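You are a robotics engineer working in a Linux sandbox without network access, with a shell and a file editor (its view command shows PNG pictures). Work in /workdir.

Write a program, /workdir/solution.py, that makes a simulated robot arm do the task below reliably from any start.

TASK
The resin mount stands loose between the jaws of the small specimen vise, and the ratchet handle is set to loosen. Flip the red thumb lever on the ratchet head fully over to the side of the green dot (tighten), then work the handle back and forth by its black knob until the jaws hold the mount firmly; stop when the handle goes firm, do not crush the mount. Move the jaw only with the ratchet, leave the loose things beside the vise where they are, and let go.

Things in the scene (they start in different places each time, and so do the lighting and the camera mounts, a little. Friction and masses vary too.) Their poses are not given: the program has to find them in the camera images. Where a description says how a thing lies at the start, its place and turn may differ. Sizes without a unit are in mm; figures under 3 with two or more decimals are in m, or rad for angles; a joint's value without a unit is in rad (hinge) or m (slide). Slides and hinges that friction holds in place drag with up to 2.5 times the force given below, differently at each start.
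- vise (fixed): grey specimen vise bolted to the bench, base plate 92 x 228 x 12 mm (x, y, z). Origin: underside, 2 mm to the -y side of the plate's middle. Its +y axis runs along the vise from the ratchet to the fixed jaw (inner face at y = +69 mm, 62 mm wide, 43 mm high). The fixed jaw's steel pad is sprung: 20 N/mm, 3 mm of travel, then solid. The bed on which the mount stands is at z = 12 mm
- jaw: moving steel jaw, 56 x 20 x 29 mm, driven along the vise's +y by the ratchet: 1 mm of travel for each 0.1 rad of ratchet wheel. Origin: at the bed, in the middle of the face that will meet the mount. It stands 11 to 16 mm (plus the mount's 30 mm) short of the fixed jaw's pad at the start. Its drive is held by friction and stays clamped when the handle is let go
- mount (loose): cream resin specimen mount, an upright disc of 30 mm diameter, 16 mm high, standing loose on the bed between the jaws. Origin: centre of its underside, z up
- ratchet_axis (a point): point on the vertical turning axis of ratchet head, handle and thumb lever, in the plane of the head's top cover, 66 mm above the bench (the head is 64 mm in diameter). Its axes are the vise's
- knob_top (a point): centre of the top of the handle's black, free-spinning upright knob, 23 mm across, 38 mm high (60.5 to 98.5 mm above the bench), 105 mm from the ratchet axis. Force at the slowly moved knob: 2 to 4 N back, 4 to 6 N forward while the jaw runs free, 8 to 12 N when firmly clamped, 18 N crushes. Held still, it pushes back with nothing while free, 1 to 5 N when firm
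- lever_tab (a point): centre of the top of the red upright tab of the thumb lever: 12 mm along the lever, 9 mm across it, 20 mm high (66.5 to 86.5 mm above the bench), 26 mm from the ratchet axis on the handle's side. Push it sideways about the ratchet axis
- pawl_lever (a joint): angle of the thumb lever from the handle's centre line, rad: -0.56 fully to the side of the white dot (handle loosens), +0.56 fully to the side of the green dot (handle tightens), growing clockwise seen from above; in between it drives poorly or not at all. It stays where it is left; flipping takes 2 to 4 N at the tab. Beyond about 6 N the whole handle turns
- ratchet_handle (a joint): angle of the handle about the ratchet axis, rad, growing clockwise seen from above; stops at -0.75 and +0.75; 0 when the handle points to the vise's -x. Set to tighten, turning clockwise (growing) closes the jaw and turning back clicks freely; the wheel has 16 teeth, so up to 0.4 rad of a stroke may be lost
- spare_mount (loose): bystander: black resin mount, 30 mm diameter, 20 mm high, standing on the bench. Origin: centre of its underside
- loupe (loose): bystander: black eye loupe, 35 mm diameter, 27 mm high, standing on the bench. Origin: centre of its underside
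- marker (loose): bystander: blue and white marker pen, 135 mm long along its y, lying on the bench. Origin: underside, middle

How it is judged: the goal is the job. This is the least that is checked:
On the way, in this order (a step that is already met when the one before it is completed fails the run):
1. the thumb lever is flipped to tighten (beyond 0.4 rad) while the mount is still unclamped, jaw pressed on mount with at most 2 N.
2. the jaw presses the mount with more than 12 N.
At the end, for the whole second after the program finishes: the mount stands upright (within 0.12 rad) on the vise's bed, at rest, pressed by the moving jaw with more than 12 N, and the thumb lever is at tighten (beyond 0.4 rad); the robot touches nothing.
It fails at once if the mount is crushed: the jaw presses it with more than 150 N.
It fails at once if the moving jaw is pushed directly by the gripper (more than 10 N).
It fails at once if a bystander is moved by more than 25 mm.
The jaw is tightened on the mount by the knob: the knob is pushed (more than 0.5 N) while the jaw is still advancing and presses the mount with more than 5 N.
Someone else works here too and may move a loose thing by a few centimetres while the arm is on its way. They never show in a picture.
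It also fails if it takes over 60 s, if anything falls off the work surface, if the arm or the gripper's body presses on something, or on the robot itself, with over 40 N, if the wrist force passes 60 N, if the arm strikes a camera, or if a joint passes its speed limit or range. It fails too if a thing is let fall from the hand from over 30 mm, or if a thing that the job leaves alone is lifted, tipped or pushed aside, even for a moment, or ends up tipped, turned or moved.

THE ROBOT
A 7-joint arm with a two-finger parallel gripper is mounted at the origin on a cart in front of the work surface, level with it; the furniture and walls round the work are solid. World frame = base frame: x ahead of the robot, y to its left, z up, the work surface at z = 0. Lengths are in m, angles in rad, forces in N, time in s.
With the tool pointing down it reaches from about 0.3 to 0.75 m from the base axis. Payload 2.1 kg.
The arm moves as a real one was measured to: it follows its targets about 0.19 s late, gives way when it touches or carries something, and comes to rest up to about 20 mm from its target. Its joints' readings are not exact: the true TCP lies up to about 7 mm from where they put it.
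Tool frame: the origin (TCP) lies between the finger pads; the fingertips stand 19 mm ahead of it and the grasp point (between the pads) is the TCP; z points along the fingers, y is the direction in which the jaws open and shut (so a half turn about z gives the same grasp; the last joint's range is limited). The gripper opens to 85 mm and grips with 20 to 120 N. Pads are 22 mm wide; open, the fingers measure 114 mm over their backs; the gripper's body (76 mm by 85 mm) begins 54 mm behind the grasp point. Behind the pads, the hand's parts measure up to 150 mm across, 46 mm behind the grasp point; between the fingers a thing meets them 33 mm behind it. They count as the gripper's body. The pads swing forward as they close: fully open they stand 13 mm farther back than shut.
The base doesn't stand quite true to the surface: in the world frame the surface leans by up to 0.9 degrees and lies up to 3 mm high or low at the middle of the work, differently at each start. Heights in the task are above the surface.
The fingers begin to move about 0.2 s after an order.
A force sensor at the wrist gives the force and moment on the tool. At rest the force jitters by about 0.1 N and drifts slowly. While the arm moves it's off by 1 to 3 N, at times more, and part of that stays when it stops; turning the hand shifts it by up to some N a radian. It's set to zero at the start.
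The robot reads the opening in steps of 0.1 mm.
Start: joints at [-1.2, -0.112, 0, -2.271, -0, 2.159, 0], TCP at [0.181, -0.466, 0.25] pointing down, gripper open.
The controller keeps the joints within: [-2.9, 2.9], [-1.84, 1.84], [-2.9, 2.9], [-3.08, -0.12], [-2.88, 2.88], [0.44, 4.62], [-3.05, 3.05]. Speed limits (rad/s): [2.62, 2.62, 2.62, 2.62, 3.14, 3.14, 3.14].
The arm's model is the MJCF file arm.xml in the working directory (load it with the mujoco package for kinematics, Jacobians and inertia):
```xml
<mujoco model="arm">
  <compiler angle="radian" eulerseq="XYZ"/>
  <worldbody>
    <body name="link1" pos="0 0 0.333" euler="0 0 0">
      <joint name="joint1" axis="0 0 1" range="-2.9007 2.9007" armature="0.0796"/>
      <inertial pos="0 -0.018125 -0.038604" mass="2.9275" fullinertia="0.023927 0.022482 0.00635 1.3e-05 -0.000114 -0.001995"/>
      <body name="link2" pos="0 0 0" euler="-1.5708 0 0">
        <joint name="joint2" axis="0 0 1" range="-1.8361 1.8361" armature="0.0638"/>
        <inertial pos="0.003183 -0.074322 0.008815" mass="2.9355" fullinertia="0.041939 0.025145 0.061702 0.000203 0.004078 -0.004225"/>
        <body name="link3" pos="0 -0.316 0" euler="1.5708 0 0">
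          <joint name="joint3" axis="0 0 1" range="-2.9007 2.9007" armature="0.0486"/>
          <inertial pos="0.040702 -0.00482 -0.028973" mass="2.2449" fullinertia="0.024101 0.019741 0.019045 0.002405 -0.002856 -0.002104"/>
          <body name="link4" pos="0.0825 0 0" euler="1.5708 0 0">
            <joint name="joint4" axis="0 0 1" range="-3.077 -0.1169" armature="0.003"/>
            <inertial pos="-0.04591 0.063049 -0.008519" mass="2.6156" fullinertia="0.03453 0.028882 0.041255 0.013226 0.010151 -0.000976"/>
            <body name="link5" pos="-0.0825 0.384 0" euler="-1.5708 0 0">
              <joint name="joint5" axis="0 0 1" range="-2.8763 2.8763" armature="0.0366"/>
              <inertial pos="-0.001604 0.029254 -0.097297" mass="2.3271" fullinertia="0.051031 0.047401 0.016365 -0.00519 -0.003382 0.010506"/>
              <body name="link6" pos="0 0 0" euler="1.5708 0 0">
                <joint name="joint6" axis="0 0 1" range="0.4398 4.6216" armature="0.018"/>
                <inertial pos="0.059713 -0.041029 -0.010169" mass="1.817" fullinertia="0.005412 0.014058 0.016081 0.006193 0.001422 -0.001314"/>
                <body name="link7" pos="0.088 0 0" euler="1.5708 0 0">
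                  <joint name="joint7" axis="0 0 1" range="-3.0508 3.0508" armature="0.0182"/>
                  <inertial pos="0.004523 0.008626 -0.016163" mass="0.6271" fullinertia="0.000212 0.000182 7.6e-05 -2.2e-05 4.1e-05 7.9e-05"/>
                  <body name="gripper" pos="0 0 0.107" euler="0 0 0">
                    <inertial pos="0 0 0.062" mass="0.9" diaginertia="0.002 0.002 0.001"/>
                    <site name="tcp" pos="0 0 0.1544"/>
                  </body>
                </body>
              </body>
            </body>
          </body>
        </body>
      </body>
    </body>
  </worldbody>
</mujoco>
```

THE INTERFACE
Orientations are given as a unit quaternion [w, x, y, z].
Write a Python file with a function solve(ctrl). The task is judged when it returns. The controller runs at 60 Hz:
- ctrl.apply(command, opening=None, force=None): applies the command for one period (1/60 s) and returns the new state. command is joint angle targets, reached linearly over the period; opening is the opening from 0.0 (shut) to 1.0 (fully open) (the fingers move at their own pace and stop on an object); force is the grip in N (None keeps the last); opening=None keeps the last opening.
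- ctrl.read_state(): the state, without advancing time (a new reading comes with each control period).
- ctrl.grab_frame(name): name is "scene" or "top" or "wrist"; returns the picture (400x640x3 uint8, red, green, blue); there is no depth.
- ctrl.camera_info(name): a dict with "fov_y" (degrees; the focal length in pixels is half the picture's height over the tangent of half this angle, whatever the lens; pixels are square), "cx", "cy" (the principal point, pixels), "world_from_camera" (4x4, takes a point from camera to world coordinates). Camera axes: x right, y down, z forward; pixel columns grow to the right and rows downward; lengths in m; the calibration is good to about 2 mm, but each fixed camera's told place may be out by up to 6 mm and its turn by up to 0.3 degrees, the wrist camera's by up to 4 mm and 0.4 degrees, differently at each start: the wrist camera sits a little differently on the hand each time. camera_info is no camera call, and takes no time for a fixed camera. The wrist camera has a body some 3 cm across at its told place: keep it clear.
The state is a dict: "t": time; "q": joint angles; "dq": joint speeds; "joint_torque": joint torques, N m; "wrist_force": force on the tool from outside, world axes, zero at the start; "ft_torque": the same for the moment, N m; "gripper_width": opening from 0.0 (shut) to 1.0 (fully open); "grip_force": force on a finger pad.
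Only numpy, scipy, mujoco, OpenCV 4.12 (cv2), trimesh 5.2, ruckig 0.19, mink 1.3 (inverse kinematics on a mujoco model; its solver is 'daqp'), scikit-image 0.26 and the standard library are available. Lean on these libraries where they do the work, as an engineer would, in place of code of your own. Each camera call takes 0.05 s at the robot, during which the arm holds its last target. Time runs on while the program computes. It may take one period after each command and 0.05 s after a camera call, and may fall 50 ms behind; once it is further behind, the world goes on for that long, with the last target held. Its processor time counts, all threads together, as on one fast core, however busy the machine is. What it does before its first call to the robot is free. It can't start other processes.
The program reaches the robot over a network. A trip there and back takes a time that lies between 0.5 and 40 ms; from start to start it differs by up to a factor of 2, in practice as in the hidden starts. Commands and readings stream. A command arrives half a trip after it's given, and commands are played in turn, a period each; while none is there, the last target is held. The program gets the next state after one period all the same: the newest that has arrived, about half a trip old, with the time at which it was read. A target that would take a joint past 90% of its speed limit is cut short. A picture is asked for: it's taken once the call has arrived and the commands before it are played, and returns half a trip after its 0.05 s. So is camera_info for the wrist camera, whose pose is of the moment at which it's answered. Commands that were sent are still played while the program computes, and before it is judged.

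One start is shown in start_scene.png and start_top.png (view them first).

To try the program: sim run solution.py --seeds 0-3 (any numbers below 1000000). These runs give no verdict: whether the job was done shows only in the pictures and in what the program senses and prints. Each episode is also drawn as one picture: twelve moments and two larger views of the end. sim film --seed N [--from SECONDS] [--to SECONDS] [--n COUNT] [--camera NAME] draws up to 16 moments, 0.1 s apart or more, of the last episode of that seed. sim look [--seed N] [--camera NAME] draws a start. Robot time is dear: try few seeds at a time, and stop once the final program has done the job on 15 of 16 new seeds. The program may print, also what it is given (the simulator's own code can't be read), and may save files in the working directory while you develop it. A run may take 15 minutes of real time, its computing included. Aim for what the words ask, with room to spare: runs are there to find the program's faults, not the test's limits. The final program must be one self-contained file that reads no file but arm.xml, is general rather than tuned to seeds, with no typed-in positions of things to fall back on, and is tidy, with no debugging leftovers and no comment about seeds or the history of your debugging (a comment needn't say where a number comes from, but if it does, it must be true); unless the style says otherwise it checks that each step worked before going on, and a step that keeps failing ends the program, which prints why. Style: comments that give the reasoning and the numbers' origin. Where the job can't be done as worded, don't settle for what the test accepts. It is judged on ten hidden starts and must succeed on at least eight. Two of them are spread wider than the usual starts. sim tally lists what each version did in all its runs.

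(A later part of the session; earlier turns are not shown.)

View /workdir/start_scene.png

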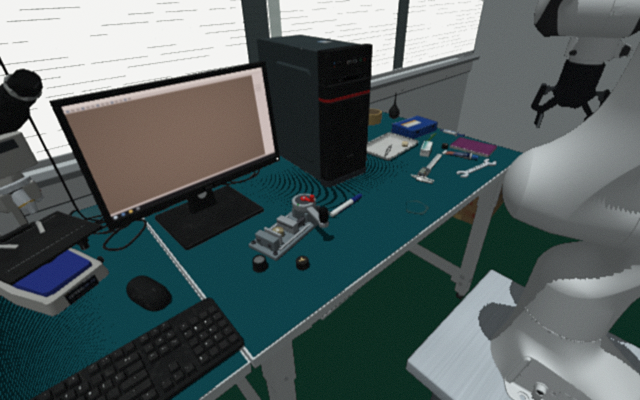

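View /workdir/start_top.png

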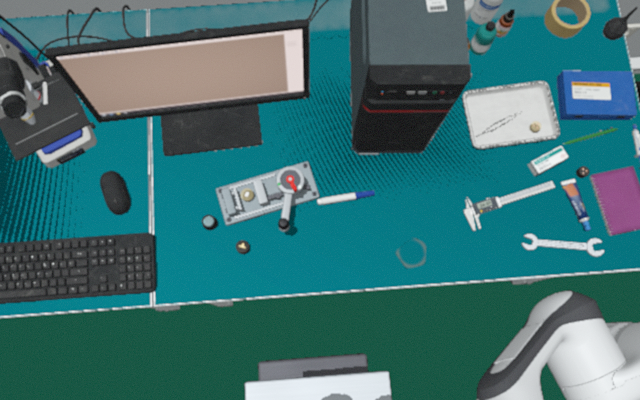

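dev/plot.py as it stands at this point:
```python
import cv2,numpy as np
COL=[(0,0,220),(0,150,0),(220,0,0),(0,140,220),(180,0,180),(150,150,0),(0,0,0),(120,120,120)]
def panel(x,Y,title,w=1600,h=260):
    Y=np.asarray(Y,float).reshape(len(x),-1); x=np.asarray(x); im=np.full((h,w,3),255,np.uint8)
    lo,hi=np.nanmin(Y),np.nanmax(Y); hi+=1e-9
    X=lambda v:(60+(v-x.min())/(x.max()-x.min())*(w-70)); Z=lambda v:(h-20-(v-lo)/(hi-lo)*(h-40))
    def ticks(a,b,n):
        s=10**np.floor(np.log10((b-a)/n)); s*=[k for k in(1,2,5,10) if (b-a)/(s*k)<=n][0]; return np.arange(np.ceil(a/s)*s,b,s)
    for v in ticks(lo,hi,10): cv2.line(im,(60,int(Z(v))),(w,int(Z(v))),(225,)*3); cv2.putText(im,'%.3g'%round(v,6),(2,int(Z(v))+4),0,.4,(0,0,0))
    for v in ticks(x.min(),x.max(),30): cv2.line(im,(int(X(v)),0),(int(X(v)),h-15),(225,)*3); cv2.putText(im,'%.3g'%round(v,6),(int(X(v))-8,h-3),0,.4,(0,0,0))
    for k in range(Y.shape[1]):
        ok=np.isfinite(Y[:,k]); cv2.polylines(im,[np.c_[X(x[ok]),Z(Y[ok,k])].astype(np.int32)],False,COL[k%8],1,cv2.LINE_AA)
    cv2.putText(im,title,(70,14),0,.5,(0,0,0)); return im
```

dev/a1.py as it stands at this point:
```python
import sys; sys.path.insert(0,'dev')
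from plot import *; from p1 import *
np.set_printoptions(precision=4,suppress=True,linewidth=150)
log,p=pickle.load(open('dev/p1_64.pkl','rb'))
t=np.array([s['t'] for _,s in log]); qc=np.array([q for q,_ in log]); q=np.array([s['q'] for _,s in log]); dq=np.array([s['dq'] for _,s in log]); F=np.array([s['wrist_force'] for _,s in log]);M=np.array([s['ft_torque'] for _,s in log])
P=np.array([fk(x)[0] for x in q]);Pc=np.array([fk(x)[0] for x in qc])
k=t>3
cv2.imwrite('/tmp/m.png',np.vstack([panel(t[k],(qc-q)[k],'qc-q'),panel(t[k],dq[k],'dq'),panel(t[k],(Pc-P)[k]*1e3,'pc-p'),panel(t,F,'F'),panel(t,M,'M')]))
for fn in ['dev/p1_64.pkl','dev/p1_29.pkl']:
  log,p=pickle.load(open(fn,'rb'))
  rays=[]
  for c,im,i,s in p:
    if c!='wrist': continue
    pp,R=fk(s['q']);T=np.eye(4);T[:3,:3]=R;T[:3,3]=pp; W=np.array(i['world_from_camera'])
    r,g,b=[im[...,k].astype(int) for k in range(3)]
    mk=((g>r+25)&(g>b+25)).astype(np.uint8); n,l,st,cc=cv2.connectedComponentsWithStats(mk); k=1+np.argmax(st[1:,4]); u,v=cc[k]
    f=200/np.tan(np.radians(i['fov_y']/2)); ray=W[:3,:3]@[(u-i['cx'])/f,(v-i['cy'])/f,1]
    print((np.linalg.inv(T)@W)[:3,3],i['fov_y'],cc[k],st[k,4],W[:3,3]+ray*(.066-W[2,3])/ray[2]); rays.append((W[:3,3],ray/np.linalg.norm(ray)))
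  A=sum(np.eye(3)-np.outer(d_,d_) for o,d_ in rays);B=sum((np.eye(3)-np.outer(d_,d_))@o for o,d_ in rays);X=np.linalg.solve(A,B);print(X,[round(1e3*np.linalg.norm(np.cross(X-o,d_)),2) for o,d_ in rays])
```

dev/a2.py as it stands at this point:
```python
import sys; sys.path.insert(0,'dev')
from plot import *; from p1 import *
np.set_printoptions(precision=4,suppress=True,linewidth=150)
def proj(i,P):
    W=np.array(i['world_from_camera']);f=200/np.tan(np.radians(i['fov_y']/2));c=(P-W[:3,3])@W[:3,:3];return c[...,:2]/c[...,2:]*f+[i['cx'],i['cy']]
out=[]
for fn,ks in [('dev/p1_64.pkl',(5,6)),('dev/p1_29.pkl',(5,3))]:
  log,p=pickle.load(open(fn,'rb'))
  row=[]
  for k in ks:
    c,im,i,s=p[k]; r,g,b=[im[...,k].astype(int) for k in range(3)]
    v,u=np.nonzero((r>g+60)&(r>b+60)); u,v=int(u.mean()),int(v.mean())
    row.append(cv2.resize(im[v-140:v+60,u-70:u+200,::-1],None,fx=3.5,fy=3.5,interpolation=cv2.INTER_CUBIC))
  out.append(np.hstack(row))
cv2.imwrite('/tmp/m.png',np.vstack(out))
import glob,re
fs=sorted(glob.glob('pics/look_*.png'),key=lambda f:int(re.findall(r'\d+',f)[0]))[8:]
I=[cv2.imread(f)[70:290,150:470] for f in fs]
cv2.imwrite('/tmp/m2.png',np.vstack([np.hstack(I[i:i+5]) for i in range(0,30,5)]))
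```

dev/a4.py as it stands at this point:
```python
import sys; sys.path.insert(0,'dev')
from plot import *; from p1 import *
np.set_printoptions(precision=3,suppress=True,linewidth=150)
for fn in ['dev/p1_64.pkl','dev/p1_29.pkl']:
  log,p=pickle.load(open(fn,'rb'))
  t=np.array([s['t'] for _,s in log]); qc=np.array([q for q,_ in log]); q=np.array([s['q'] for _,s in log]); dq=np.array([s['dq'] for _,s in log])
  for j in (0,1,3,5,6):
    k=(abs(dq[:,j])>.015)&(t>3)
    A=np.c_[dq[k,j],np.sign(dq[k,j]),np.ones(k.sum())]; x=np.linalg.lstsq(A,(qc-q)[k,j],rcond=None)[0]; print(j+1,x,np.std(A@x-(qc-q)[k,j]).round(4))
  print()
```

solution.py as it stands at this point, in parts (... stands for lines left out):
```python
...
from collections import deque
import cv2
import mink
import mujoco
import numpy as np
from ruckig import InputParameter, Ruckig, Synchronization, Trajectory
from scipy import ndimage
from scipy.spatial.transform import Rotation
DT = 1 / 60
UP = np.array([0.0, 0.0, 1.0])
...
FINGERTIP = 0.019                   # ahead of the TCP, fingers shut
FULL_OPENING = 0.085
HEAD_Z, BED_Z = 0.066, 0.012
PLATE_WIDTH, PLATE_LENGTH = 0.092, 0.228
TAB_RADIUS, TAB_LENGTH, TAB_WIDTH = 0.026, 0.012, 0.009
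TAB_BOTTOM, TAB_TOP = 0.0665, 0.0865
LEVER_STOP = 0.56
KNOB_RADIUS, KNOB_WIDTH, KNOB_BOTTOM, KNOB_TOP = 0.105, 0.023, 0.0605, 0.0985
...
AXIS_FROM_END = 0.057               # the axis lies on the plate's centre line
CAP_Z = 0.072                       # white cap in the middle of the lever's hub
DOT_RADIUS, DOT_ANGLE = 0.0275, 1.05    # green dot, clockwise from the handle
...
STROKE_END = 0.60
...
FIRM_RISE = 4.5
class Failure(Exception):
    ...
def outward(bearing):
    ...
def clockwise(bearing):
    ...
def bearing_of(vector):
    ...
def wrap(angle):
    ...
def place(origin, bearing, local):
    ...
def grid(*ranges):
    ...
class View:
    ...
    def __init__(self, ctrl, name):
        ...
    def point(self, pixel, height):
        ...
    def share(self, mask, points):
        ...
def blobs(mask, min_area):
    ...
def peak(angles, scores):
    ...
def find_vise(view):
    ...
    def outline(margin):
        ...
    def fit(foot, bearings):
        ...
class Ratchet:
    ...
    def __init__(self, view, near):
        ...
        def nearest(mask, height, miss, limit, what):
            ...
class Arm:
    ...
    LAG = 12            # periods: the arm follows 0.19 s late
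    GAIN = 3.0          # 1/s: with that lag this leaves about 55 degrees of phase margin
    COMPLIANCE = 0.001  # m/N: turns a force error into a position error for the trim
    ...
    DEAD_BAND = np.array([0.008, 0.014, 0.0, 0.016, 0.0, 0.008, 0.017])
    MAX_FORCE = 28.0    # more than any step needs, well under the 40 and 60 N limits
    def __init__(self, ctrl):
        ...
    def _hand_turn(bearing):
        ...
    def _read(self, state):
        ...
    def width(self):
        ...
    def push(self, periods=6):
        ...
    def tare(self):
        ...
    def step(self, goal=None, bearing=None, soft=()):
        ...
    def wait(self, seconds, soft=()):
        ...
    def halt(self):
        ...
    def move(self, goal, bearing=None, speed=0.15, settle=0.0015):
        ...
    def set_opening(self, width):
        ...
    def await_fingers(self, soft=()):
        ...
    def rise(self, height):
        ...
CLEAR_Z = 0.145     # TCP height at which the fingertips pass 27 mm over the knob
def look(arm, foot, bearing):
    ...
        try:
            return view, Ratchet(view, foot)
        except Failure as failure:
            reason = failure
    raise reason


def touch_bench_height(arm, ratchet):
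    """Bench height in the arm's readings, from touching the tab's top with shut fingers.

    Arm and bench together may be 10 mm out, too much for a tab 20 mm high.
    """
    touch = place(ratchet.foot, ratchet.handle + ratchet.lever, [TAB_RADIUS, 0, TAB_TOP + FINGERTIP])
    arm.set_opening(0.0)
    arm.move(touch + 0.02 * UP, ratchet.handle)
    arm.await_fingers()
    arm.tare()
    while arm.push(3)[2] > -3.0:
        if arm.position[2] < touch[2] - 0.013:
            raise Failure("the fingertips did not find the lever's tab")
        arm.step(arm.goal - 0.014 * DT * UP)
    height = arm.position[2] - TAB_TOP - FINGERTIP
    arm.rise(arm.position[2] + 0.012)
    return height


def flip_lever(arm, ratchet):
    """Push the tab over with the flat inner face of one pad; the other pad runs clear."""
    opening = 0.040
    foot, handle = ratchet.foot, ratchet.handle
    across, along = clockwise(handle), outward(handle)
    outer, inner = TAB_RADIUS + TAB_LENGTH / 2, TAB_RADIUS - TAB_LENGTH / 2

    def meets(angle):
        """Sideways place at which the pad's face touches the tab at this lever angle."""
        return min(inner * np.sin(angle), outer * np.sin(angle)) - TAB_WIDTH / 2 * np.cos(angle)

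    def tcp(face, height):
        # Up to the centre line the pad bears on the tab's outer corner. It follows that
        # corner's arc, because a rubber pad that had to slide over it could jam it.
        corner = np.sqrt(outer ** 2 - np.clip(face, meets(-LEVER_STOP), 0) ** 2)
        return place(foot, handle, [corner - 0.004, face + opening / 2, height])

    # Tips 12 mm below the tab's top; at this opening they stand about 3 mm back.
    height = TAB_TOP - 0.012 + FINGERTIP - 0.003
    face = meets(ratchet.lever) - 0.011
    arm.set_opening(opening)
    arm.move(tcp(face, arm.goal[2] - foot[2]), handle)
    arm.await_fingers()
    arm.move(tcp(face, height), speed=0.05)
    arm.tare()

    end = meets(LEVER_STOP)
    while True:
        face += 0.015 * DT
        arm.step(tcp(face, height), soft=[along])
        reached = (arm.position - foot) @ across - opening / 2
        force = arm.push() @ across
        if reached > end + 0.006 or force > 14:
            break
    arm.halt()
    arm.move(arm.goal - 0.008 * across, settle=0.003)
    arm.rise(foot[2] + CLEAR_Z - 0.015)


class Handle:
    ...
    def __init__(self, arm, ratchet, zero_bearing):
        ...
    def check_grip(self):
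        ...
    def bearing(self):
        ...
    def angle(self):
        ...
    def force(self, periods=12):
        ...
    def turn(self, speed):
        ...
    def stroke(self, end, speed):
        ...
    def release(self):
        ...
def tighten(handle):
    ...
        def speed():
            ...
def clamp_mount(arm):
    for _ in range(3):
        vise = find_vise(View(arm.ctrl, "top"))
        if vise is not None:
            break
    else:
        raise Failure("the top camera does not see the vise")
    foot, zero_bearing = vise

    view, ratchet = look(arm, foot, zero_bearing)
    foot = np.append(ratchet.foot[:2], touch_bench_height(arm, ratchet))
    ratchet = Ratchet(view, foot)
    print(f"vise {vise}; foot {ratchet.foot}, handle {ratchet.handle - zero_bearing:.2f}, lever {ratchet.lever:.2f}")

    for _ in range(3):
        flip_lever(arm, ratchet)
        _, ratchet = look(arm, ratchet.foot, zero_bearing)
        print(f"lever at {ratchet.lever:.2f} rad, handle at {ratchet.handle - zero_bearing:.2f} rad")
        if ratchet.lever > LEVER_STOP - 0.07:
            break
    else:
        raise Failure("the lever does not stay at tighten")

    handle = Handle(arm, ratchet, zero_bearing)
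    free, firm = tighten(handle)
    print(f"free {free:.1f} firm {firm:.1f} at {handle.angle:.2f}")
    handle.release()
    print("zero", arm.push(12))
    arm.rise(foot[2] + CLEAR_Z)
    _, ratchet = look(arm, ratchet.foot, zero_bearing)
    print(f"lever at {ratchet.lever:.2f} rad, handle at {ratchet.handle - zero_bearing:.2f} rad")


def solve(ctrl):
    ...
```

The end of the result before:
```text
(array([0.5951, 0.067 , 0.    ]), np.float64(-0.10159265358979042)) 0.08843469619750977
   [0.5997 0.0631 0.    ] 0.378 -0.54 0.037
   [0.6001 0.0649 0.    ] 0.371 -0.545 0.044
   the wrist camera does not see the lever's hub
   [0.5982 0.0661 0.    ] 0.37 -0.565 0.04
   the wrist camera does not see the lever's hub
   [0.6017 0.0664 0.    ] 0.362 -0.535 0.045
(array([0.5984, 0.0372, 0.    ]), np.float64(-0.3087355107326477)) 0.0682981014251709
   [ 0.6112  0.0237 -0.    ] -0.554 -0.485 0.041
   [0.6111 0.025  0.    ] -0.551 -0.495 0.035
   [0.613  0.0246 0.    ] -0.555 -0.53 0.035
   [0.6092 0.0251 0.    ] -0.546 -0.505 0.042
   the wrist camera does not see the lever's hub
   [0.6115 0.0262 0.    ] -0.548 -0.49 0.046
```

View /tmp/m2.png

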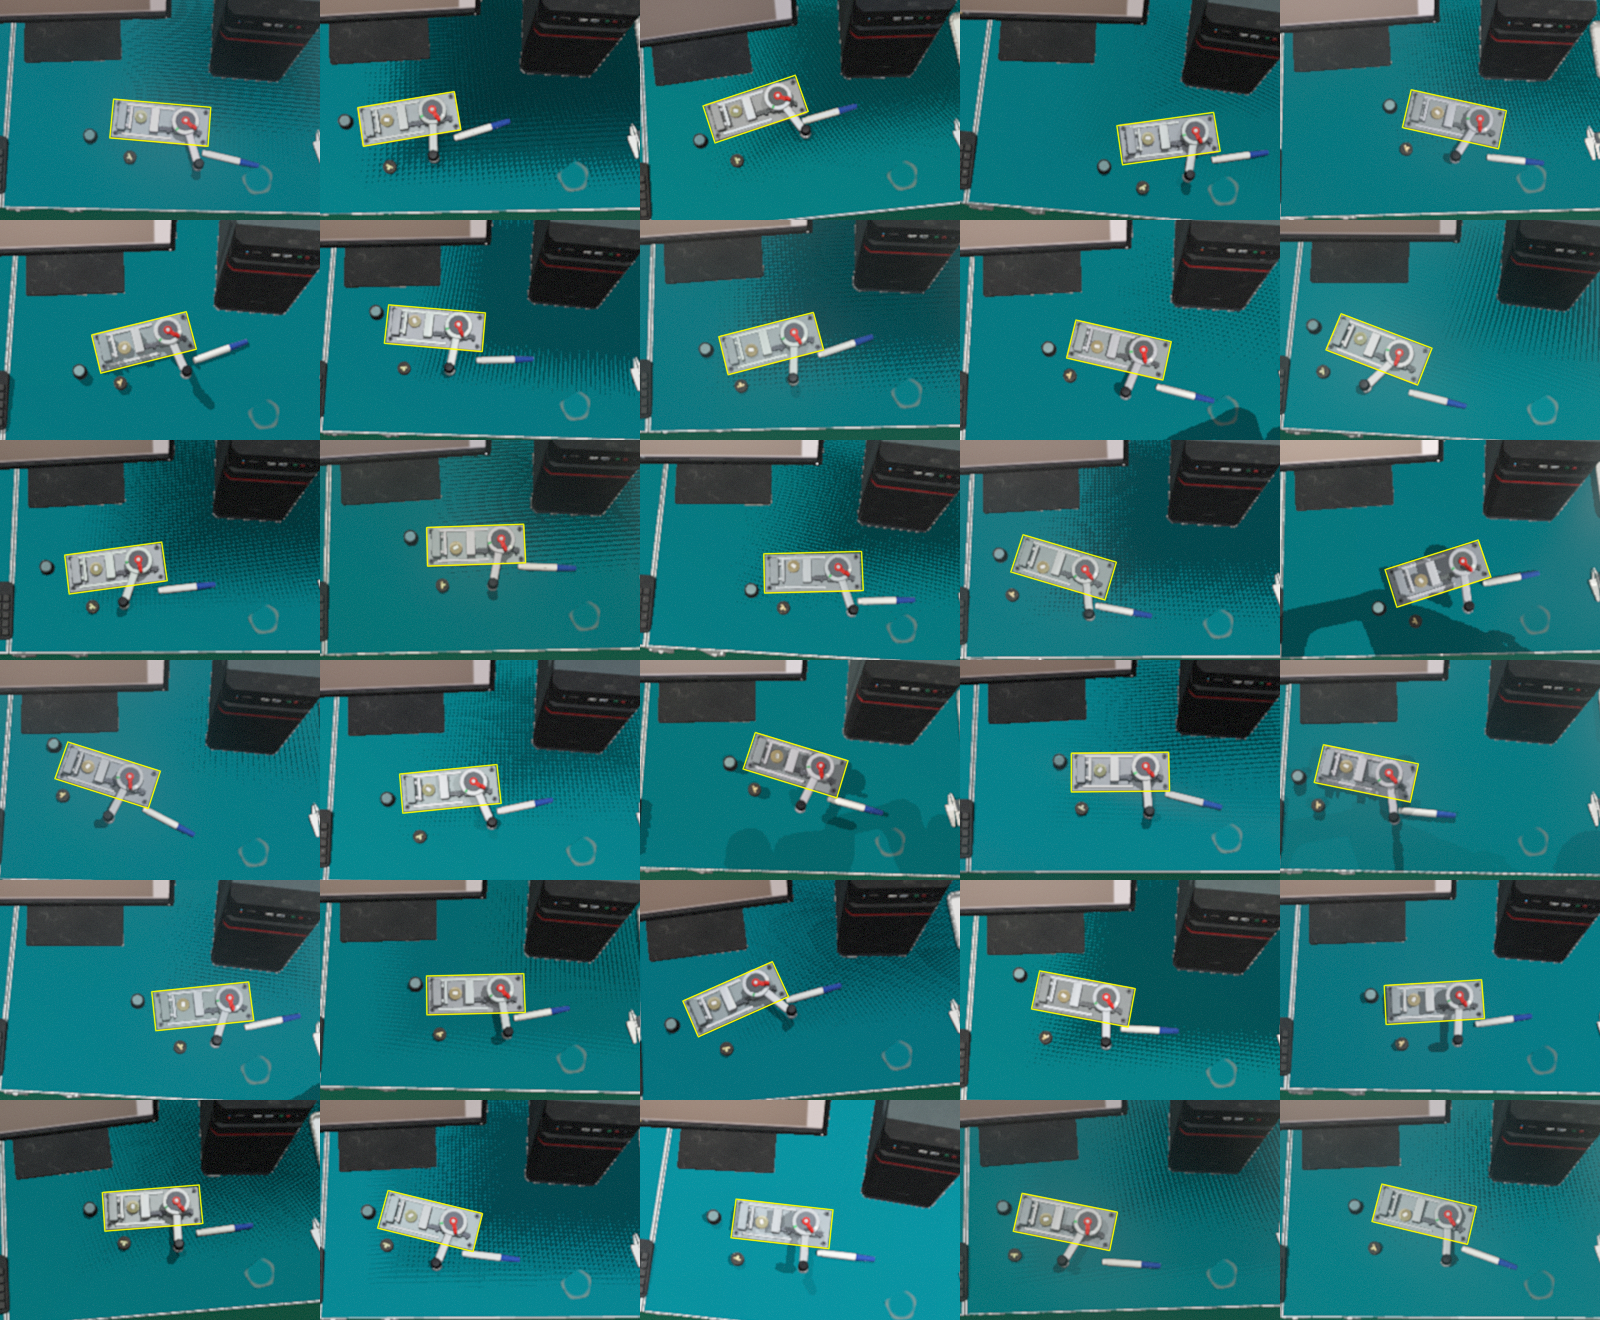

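```bash
cd /workdir; cat > dev/tail.py <<'E'


import pickle as _pk, os as _os
_solve=solve; _marks=[]; _S={}
def _wrap(obj,name):
    f=getattr(obj,name) if not isinstance(obj,dict) else obj[name]
    def g(*a,**k):
        _marks.append((name,_S.get('t',0)))
        r=f(*a,**k)
        if name=='__init__': _S['centre']=a[0].centre.copy(); _S['zero']=a[0].zero_bearing
        if name=='flip_lever': _S.setdefault('flip',[]).append((a[1].foot,a[1].handle,a[1].lever))
        return r
    if isinstance(obj,dict): obj[name]=g
    else: setattr(obj,name,g)
for _n in ['look','touch_bench_height','flip_lever','tighten']: _wrap(globals(),_n)
_wrap(Handle,'__init__'); _wrap(Handle,'release')
def solve(ctrl):
    np.set_printoptions(precision=4,suppress=True)
    log=[];pics=[]
    st=Arm.step
    def step(self,*a,**k):
        _S['arm']=self
        st(self,*a,**k); _S['t']=self.state['t']
        log.append(np.r_[self.state['t'],self.position,self.history[0][0],self.trim,self.push(1),self.width,self.turn_trim,self.state['ft_torque']])
    Arm.step=step
    class P:
        def __getattr__(s,n): return getattr(ctrl,n)
        def grab_frame(s,n):
            im=ctrl.grab_frame(n); pics.append([n,im,None,_S.get('t',0)]); return im
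        def camera_info(s,n):
            i=ctrl.camera_info(n); pics[-1][2]=i; return i
    try:
        _solve(P())
        if 'centre' in _S and _os.path.exists('dev/inspect'):
            arm=_S['arm']; f=_S['flip'][0][0]; z=_S['zero']
            arm.set_opening(.085); arm.move(place(f,z,[-.025,.145,.135]),z); arm.wait(.3); View(P(),'wrist')
    finally:
        _S.pop('arm',None)
        _pk.dump((np.array(log),pics,_marks,_S),open('dev/log_%s.pkl'%open('dev/seed').read().strip(),'wb'))
E
cat > dev/run.sh <<'E'
cd /workdir; cat solution.py dev/tail.py > dev/dbg.py
for s in "$@"; do echo $s > dev/seed; sim run dev/dbg.py --seeds $s; done
E
cat > dev/show.py <<'E'
import sys,pickle; sys.path[:0]=['dev','.']
from plot import *; from solution import *
L,pics,marks,S=pickle.load(open(f'dev/log_{sys.argv[1]}.pkl','rb')); print([(a,round(b,1)) for a,b in marks])
t=L[:,0]; P=L[:,1:4]; G=L[:,4:7]; F=L[:,10:13]; k=t>2.5
o=[panel(t[k],((G-P)*1e3)[k].clip(-10,10),'err'),panel(t[k],L[k,7:10]*1e3,'trim'),panel(t[k],F[k],'push')]
if 'flip' in S:
    f,h,l=S['flip'][0]; i=[m[0] for m in marks].index('flip_lever'); k=(t>marks[i][1])&(t<marks[i+1][1])
    o.append(panel(t[k],np.c_[F@clockwise(h),F@outward(h),((P-f)@clockwise(h)-.02)*500,((P-f)@outward(h))*500,(P[:,2]-f[2]-.09)*500][k].clip(-18,18),'flip: Fc Fo face/2 radial/2 z/2',h=320))
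if 'centre' in S:
    t0=[m[1] for m in marks if m[0]=='tighten'][0]; k=t>t0-2; d=P-S['centre']; b=np.arctan2(d[:,1],-d[:,0])
    o.append(panel(t[k],np.c_[F[:,0]*np.sin(b)+F[:,1]*np.cos(b),-F[:,0]*np.cos(b)+F[:,1]*np.sin(b),(b-S['zero'])*10,((np.hypot(d[:,0],d[:,1])-.105)*1e3).clip(-6,6),F[:,2]][k],'Ft Fr angle*10 dr Fz',h=420))
cv2.imwrite('/tmp/m.png',np.vstack(o))
I=[p[1][...,::-1] for p in pics if p[0]=='wrist']; I+=[I[0]*0]*(len(I)%2)
cv2.imwrite('/tmp/m2.png',cv2.resize(np.vstack([np.hstack(I[i:i+2]) for i in range(0,len(I),2)]),None,fx=1.4,fy=1.4,interpolation=cv2.INTER_CUBIC))
E
touch dev/inspect; bash dev/run.sh 0; python dev/show.py 0
```

View /tmp/m.png

View /tmp/m2.png

```text
seed 0: ran (50.84 s)
  peaks (forces smoothed over 0.04 s; joint_speed as a share of its limit): {'wrist_N': 17.32, 'joint_speed': 0.34}
  printed:
    vise (array([0.5951, 0.067 , 0.    ]), np.float64(-0.10159265358979042)); foot [0.5964 0.0646 0.0057], handle 0.47, lever -0.53
    lever at 0.51 rad, handle at 0.62 rad
    free 5.6 firm 10.1 at 0.11
    zero [-0.1164  0.0968 -0.211 ]
    lever at 0.53 rad, handle at 0.03 rad
seed 0 drawn, picture: /workdir/pics/film_4_0.png
1 run
[('look', 0), ('touch_bench_height', 3.8), ('flip_lever', 9.2), ('look', 19.4), ('__init__', 23.4), ('tighten', 28.8), ('release', 40.2), ('look', 44.5)]
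```

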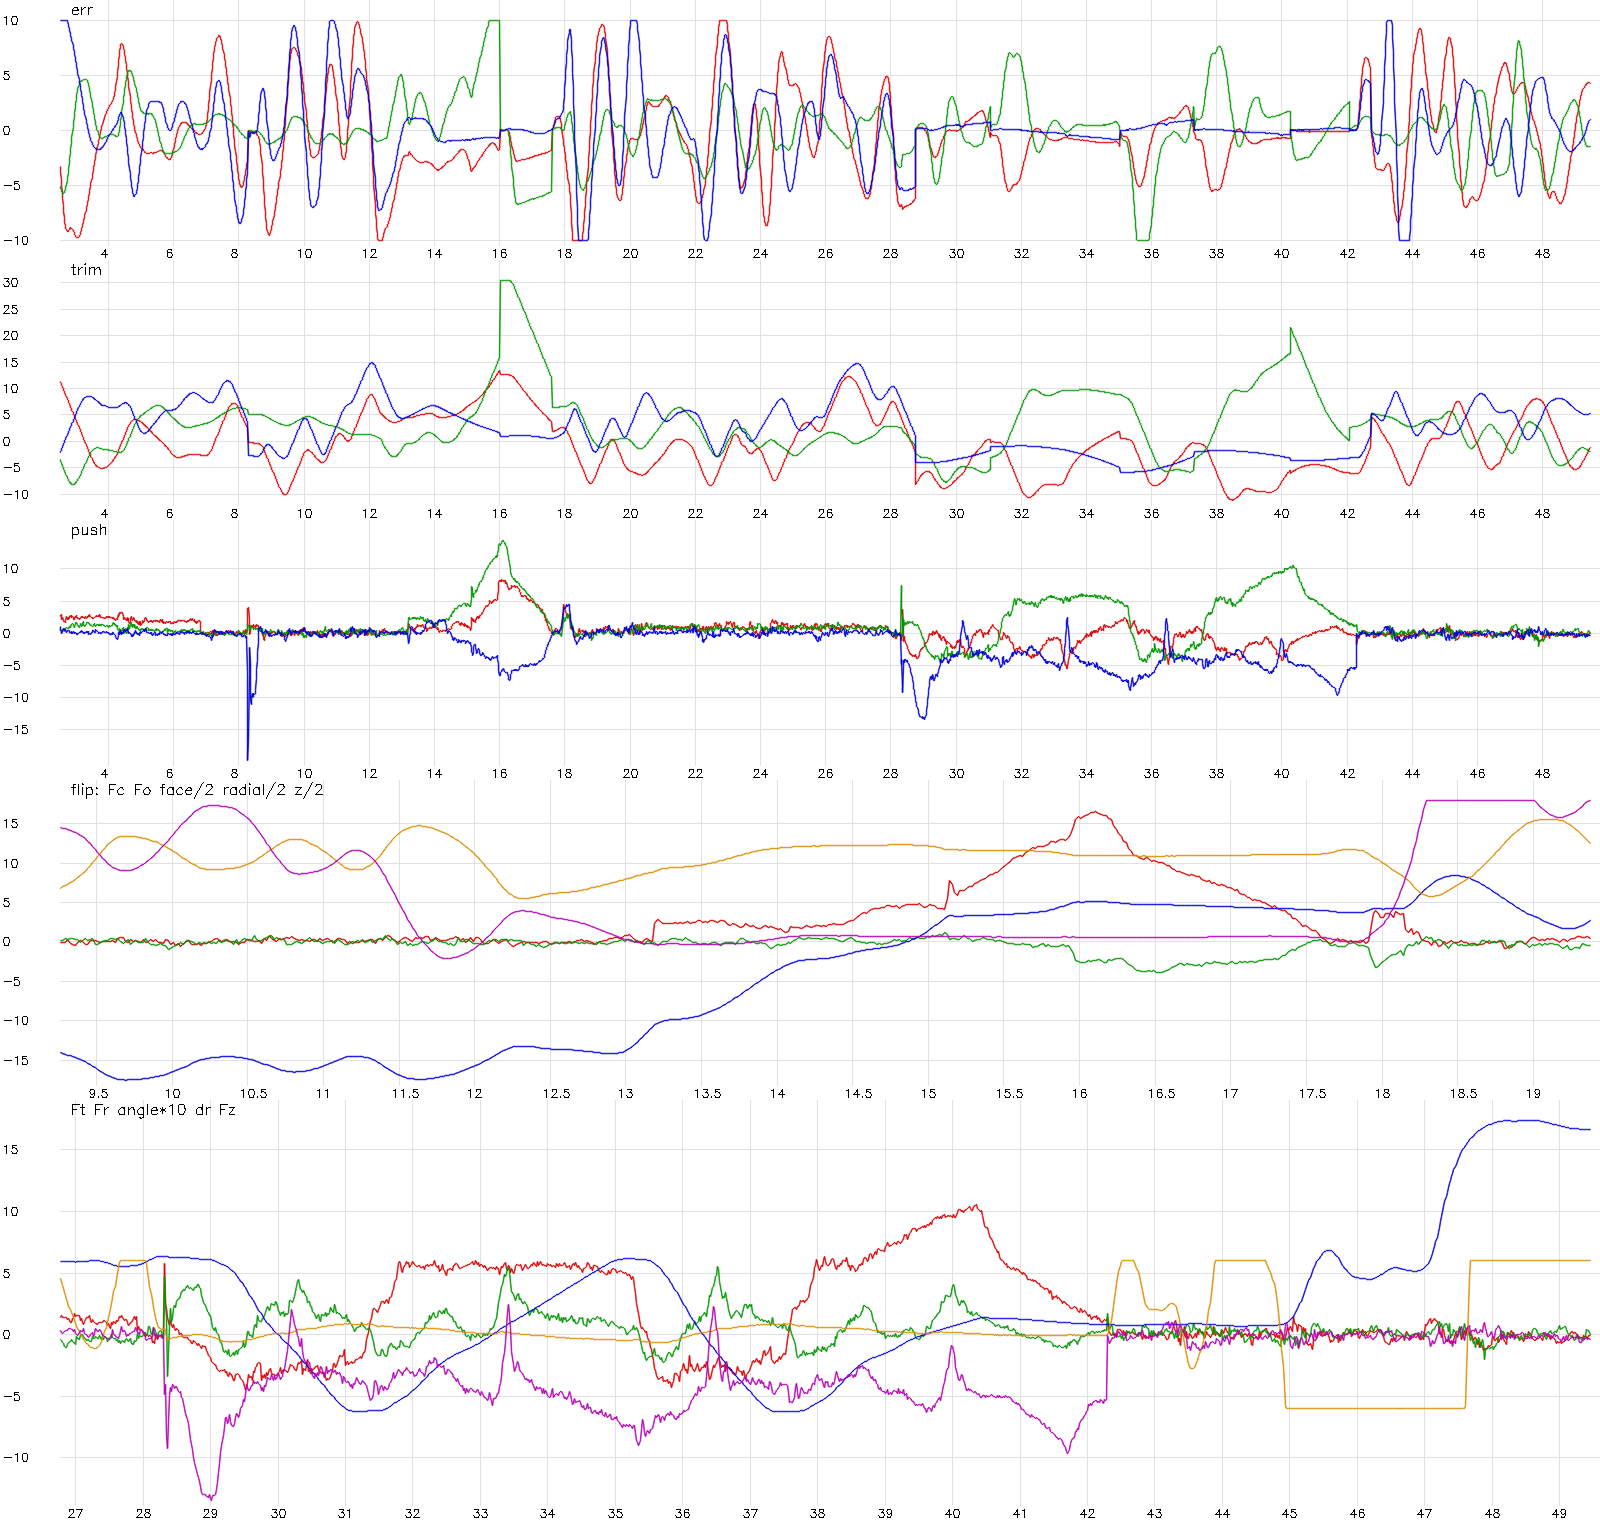

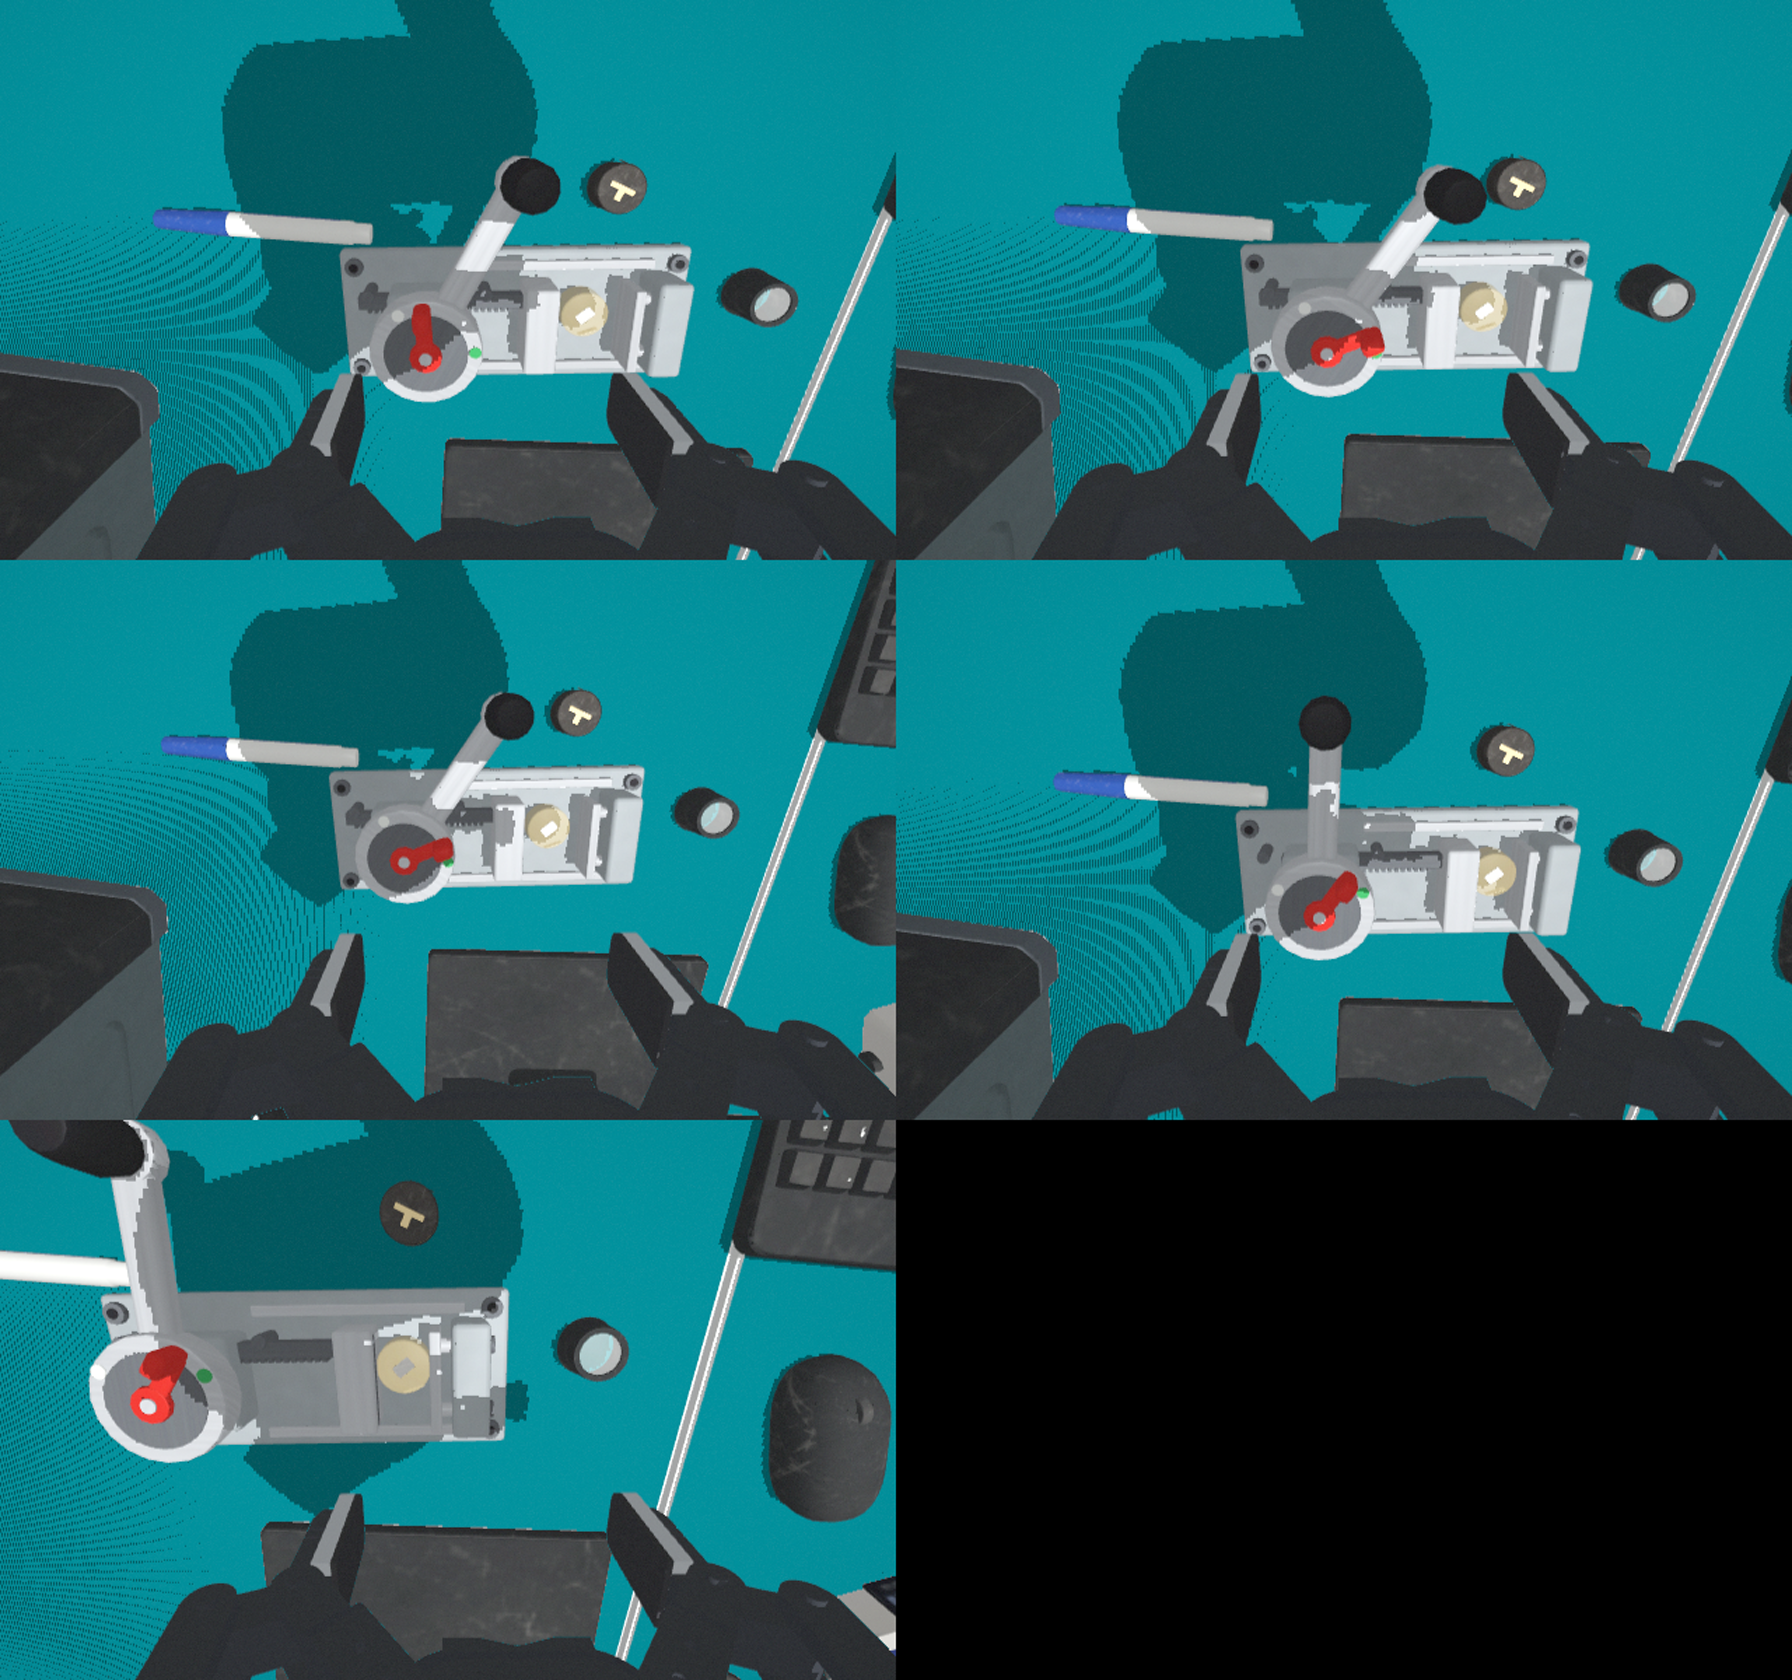

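```bash
cd /workdir; cat > dev/model.py <<'E'
import numpy as np, mujoco, pickle
X0=np.r_[[40,30,50,25,35,25,10],[4,6,5,5,3,2,1],400,15,37,2,[1.3,1.3,1,1.2,.8,.4,.5],0.03]
class Sim:
    def __init__(s,x,bias,q0):
        s.m=m=mujoco.MjModel.from_xml_path('arm.xml'); m.opt.gravity[:]=0; m.opt.timestep=1/300; m.opt.integrator=3
        m.dof_frictionloss[:]=x[18:25]; m.dof_damping[:]=x[7:14]; m.dof_solimp[:,:2]=.999; m.dof_solref[:,0]=.007
        s.d=mujoco.MjData(m); s.d.qpos[:]=q0; s.x=x; s.bias=bias; s.J=np.zeros((6,7)); s.c=[np.array(q0)]*10; mujoco.mj_forward(m,s.d)
    def apply(s,q):
        x,m,d,J=s.x,s.m,s.d,s.J; s.c=s.c[-9:]+[q]; mujoco.mj_jacSite(m,d,J[:3],J[3:],0)
        K=np.diag(x[:7])+J.T@(np.repeat(x[14:16],3)[:,None]*J); D=J.T@(np.repeat(x[16:18],3)[:,None]*J)
        for k in range(5):
            u=8+(k+1)/5-x[25]*60; i=min(int(u),8); f=u-i; t=s.c[i]*(1-f)+s.c[i+1]*f
            d.qfrc_applied[:]=K@(t-d.qpos)-D@d.qvel+s.bias; mujoco.mj_step(m,d)
        return d.qpos.copy()
if __name__=='__main__':
    from scipy.optimize import least_squares
    from multiprocessing import Pool
    log,_=pickle.load(open('dev/p1_64.pkl','rb'))
    qc=np.array([q for q,_ in log]); q=np.array([s['q'] for _,s in log])
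    def res(z):
        s=Sim(X0*np.exp(z[:26]),z[26:],q[0]); return np.r_[(np.array([s.apply(c) for c in qc])-q)[::3].ravel(),z*.004]
    with Pool(4) as P:
        def jac(z):
            R=P.map(res,[z]+[z+.02*e for e in np.eye(33)]); return np.array([(r-R[0])/.02 for r in R[1:]]).T
        print(np.std(res(np.zeros(33))))
        r=least_squares(res,np.zeros(33),jac,max_nfev=20)
    np.set_printoptions(precision=3,suppress=True); print(np.std(r.fun),X0*np.exp(r.x[:26]),r.x[26:]); np.save('dev/fit.npy',r.x)
E
OMP_NUM_THREADS=1 python dev/model.py
```

```text
0.009567289827976597
0.00048741295790902527 [ 60.496  38.403  36.527  36.381  35.324  65.912  11.653   6.913   7.471
   5.857   7.261   3.029   6.582   1.13  385.646  19.662  28.151   2.254
   1.041   1.092   0.825   1.371   0.874   1.148   0.665   0.106] [ 0.237  1.748 -0.267 -1.126 -0.318 -0.28   0.027]
```

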